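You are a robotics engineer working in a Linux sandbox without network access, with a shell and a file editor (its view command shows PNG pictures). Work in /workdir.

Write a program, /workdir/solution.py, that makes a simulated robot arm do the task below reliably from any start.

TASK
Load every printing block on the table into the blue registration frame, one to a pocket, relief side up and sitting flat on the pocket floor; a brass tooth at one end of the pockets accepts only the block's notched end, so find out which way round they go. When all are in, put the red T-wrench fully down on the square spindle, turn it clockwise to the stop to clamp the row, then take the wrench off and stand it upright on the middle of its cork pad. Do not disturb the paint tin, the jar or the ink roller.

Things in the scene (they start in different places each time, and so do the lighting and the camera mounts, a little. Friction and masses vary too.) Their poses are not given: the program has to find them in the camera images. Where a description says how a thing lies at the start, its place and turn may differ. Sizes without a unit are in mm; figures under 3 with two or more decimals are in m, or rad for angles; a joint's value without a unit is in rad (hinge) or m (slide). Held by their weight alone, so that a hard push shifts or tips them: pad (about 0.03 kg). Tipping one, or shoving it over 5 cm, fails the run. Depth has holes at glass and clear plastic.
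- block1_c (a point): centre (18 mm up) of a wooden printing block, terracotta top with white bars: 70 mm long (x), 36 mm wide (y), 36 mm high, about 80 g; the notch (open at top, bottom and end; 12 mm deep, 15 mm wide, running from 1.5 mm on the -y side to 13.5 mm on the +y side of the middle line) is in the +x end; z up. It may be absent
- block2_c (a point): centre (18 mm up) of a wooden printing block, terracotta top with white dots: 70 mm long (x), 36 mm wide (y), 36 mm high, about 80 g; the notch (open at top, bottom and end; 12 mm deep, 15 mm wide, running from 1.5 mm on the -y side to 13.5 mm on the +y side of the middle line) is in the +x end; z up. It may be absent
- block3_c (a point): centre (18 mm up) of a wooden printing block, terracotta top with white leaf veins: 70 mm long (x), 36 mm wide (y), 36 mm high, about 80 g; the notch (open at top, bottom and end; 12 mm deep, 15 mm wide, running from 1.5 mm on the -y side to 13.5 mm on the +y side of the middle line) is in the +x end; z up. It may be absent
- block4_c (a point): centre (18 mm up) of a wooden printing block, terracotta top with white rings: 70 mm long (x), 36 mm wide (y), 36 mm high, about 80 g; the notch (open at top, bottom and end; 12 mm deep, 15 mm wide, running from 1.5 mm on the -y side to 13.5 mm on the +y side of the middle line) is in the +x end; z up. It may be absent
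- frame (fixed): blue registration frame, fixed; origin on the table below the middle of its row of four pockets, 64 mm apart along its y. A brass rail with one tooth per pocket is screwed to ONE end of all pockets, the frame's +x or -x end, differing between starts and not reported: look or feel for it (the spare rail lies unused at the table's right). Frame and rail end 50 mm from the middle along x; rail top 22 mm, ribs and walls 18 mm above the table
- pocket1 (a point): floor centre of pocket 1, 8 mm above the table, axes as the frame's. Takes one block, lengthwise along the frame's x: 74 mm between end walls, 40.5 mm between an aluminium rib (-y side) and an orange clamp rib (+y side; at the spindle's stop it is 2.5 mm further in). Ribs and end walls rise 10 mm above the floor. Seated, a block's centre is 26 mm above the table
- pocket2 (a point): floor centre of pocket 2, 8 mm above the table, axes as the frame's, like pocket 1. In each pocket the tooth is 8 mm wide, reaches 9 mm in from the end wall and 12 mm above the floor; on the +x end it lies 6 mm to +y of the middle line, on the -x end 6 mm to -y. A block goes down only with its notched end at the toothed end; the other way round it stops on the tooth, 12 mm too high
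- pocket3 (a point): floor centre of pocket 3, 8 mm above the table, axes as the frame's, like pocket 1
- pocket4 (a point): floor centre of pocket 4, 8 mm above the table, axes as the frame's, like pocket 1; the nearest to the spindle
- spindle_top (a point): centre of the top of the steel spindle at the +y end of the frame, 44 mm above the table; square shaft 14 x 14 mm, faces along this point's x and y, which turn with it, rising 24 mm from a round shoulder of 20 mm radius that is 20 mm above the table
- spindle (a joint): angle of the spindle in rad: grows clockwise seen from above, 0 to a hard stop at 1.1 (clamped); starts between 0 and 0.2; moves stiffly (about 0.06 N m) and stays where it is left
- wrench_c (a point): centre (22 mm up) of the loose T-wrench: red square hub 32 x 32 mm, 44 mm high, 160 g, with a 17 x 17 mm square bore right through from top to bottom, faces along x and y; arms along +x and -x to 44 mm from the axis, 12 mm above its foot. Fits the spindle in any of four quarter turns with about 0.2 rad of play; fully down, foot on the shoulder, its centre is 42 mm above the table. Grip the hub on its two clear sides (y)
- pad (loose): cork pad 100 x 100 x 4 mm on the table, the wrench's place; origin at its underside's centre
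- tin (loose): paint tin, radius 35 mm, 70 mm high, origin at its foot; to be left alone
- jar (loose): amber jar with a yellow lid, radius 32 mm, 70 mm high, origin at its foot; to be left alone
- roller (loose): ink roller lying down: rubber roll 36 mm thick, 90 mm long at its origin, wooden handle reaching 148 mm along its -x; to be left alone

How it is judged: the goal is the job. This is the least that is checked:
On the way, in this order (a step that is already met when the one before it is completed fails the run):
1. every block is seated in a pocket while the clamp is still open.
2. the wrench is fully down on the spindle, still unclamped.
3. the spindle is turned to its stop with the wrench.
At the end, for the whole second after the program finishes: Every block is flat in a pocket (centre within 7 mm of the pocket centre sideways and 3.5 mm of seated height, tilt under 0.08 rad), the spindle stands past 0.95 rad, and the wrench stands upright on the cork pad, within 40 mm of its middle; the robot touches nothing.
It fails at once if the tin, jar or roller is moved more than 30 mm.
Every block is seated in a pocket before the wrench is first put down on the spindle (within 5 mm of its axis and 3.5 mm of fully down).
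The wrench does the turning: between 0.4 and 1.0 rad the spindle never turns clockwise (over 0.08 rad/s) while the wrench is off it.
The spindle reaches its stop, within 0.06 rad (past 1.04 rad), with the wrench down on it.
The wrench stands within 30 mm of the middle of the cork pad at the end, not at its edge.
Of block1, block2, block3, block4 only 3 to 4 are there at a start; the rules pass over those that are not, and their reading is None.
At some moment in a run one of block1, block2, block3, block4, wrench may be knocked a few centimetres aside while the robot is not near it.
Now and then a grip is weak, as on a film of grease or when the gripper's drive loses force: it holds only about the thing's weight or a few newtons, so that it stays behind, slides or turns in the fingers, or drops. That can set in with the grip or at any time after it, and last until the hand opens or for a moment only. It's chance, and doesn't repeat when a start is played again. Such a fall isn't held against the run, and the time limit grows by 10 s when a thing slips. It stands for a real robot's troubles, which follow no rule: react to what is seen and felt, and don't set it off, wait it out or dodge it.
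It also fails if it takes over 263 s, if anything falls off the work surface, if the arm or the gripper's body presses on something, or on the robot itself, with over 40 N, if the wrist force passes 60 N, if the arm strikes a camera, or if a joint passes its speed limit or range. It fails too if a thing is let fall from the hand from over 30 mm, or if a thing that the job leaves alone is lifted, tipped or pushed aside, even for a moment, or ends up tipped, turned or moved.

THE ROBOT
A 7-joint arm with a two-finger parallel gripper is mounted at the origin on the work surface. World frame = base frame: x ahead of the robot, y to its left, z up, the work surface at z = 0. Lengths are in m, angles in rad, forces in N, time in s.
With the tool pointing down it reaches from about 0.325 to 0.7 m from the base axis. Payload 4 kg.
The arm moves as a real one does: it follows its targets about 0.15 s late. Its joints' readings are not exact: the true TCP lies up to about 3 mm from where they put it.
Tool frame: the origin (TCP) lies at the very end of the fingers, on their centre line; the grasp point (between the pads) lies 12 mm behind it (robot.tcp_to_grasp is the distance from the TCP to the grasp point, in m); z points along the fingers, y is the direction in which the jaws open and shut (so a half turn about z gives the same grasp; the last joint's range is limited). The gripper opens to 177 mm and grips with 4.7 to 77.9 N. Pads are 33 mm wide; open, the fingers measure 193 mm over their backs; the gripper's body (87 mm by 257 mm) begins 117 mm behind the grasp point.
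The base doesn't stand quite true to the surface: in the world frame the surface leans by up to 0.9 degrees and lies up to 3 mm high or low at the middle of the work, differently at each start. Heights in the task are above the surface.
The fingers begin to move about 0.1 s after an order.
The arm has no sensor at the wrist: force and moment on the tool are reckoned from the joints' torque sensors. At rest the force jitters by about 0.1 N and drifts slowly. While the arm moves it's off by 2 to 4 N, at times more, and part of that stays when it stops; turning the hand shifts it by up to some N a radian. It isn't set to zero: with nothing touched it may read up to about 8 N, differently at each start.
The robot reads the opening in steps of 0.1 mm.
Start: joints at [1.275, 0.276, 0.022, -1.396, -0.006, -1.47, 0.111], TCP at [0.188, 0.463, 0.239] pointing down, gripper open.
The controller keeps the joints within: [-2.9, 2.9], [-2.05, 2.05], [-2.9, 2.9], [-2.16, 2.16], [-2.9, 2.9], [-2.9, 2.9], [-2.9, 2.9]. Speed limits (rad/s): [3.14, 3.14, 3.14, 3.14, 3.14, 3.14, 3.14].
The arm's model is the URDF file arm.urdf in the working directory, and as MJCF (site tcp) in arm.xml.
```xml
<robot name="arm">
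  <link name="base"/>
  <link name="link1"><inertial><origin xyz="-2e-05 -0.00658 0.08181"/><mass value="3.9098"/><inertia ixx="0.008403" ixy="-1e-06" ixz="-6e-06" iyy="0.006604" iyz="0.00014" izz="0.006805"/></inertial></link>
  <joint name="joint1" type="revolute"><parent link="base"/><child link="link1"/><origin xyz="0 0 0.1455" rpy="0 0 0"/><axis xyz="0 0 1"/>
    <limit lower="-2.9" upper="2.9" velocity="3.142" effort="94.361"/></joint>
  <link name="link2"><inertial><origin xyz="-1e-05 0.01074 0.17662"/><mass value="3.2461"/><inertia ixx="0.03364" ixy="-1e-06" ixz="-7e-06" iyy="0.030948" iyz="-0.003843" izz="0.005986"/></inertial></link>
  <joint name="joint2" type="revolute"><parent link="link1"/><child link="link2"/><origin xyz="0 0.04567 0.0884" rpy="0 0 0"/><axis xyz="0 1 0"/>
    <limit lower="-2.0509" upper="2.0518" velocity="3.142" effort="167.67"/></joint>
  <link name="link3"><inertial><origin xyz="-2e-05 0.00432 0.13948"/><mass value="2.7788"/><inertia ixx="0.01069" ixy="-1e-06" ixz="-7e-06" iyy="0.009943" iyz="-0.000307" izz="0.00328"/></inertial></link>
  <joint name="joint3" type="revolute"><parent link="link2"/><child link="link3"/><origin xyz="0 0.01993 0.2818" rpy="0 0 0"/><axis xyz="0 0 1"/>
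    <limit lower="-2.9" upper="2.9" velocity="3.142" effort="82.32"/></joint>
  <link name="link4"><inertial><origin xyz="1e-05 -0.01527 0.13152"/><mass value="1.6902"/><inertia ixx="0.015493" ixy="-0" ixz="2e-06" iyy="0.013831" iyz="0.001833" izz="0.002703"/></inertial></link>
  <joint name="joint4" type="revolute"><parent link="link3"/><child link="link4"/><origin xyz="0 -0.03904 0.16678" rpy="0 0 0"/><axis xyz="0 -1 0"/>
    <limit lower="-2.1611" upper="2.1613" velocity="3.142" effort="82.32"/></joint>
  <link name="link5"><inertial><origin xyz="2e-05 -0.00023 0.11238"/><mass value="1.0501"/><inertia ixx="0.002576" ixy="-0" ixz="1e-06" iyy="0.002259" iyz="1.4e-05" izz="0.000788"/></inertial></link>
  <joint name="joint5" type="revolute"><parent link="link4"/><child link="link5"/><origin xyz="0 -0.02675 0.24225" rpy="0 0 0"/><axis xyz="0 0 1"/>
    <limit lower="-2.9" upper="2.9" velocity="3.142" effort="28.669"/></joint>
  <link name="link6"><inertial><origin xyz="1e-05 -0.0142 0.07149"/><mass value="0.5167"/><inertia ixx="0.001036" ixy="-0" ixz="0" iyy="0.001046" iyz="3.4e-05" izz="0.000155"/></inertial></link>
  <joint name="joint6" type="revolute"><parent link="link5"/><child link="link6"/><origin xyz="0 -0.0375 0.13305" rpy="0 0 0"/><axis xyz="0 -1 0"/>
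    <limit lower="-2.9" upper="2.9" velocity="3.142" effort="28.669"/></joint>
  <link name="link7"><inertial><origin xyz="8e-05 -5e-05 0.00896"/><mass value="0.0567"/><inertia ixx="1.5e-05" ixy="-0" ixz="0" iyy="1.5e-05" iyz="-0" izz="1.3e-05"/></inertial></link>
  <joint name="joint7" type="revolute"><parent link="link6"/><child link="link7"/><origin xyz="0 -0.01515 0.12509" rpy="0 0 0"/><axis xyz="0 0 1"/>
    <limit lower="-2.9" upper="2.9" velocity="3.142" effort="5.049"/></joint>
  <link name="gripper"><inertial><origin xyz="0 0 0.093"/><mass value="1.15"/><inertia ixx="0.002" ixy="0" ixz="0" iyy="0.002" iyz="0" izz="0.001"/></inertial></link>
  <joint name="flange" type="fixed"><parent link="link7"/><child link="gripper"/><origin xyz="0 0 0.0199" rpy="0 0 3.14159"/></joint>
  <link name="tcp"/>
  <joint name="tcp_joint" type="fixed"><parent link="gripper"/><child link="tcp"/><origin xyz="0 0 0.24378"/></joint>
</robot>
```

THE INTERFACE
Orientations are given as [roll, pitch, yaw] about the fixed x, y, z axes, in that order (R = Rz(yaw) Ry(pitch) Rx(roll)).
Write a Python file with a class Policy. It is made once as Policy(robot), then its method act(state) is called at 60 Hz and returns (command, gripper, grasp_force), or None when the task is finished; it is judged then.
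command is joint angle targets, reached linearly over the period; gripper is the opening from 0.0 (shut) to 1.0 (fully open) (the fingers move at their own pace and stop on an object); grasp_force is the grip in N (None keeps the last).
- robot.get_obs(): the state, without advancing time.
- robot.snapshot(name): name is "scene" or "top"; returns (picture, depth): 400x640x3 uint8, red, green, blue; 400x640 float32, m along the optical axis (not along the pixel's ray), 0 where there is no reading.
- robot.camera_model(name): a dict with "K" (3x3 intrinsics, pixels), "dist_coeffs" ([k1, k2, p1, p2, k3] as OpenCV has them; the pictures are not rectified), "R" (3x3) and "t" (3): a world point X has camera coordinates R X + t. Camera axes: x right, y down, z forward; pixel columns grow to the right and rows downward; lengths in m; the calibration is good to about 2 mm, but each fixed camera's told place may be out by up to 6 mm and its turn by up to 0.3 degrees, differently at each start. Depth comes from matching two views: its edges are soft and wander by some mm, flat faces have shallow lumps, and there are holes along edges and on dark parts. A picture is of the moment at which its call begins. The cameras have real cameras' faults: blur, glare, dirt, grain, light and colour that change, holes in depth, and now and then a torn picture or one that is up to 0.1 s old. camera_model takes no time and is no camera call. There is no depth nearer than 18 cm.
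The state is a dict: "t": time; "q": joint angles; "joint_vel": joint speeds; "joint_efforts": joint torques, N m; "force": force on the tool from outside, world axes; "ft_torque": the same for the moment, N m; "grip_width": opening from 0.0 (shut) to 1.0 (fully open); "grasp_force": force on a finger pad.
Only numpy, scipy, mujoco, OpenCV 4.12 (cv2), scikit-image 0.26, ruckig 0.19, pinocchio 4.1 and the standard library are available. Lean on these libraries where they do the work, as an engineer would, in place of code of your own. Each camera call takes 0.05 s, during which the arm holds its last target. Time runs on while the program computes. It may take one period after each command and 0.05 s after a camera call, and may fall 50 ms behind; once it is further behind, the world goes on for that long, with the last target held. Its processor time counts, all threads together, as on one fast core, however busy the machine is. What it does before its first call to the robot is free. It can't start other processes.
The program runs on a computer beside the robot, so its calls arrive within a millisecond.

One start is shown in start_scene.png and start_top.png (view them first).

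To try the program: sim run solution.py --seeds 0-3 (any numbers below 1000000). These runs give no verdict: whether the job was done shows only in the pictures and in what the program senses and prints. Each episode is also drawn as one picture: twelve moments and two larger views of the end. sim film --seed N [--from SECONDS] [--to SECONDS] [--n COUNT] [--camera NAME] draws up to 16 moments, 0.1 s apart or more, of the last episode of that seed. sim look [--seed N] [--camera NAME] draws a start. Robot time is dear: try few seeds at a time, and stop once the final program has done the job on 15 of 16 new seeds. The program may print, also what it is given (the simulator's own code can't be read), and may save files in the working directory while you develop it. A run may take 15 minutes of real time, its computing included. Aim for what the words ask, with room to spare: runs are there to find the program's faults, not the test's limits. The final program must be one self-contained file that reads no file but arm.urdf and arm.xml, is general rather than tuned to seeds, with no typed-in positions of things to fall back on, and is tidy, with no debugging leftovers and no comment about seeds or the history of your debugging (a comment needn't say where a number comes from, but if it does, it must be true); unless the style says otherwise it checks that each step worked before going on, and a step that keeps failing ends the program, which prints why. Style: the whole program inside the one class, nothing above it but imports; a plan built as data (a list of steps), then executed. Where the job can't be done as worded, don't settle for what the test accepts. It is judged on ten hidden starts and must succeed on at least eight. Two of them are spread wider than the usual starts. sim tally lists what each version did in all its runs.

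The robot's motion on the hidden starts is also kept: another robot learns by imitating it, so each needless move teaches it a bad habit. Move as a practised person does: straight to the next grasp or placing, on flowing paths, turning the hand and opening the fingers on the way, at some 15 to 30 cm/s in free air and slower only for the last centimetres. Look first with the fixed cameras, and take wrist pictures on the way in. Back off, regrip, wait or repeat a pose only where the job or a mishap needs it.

View /workdir/start_scene.png

View /workdir/start_top.png

```bash
cd /workdir; ls -la; cat arm.xml; sim --help; sim run --help; sim look --help; sim film --help; nproc; python3 -V
```

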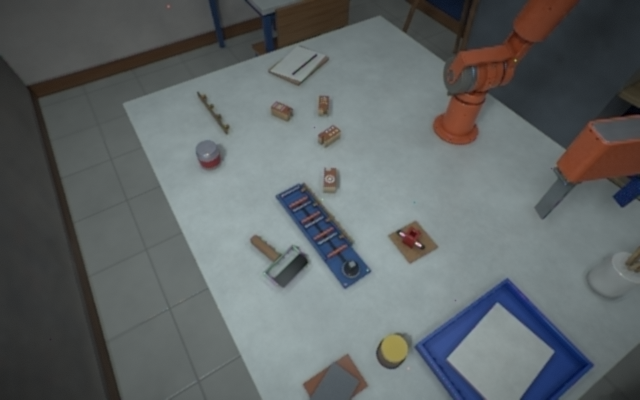

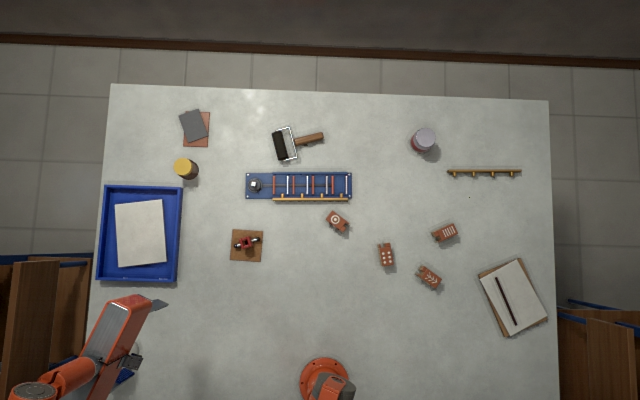

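```text
total 556
drwxr-xr-x  3 agent agent   4096 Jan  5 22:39 .
drwxr-xr-x 23 root  root    4096 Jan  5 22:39 ..
-rw-r--r--  1 agent agent   3474 Jan  1  1970 arm.urdf
-rw-r--r--  1 agent agent   2416 Jan  1  1970 arm.xml
drwxr-xr-x  2 agent agent   4096 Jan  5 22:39 pics
-rw-r--r--  1 agent agent 258599 Jan  1  1970 start_scene.png
-rw-r--r--  1 agent agent 286685 Jan  1  1970 start_top.png
<mujoco model="arm">
  <compiler angle="radian" eulerseq="XYZ"/>
  <worldbody>
    <body name="link1" pos="0 0 0.1455" euler="0 0 0">
      <joint name="joint1" axis="0 0 1" range="-2.9 2.9" armature="0.491"/>
      <inertial pos="-2e-05 -0.00658 0.08181" mass="3.9098" fullinertia="0.008403 0.006604 0.006805 -1e-06 -6e-06 0.00014"/>
      <body name="link2" pos="0 0.04567 0.0884" euler="0 0 0">
        <joint name="joint2" axis="0 1 0" range="-2.0509 2.0518" armature="0.899"/>
        <inertial pos="-1e-05 0.01074 0.17662" mass="3.2461" fullinertia="0.03364 0.030948 0.005986 -1e-06 -7e-06 -0.003843"/>
        <body name="link3" pos="0 0.01993 0.2818" euler="0 0 0">
          <joint name="joint3" axis="0 0 1" range="-2.9 2.9" armature="0.234"/>
          <inertial pos="-2e-05 0.00432 0.13948" mass="2.7788" fullinertia="0.01069 0.009943 0.00328 -1e-06 -7e-06 -0.000307"/>
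          <body name="link4" pos="0 -0.03904 0.16678" euler="0 0 0">
            <joint name="joint4" axis="0 -1 0" range="-2.1611 2.1613" armature="0.274"/>
            <inertial pos="1e-05 -0.01527 0.13152" mass="1.6902" fullinertia="0.015493 0.013831 0.002703 -0 2e-06 0.001833"/>
            <body name="link5" pos="0 -0.02675 0.24225" euler="0 0 0">
              <joint name="joint5" axis="0 0 1" range="-2.9 2.9" armature="0.0426"/>
              <inertial pos="2e-05 -0.00023 0.11238" mass="1.0501" fullinertia="0.002576 0.002259 0.000788 -0 1e-06 1.4e-05"/>
              <body name="link6" pos="0 -0.0375 0.13305" euler="0 0 0">
                <joint name="joint6" axis="0 -1 0" range="-2.9 2.9" armature="0.0416"/>
                <inertial pos="1e-05 -0.0142 0.07149" mass="0.5167" fullinertia="0.001036 0.001046 0.000155 -0 0 3.4e-05"/>
                <body name="link7" pos="0 -0.01515 0.12509" euler="0 0 0">
                  <joint name="joint7" axis="0 0 1" range="-2.9 2.9" armature="0.0058"/>
                  <inertial pos="8e-05 -5e-05 0.00896" mass="0.0567" fullinertia="1.5e-05 1.5e-05 1.3e-05 -0 0 -0"/>
                  <body name="gripper" pos="0 0 0.0199" euler="0 0 3.14159">
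                    <inertial pos="0 0 0.093" mass="1.15" diaginertia="0.002 0.002 0.001"/>
                    <site name="tcp" pos="0 0 0.24378"/>
                  </body>
                </body>
              </body>
            </body>
          </body>
        </body>
      </body>
    </body>
  </worldbody>
</mujoco>usage: sim [-h] {run,look,film,tally} ...

positional arguments:
  {run,look,film,tally}

options:
  -h, --help            show this help message and exit
usage: sim run [-h] [--seeds SEEDS] [--film] program

positional arguments:
  program

options:
  -h, --help     show this help message and exit
  --seeds SEEDS
  --film
usage: sim look [-h] [--seed SEED] [--camera CAMERA]

options:
  -h, --help       show this help message and exit
  --seed SEED
  --camera CAMERA
usage: sim film [-h] [--seed SEED] [--from START] [--to STOP] [--n N]
                [--camera CAMERA]

options:
  -h, --help       show this help message and exit
  --seed SEED
  --from START
  --to STOP
  --n N
  --camera CAMERA
4
Python 3.13.15
```

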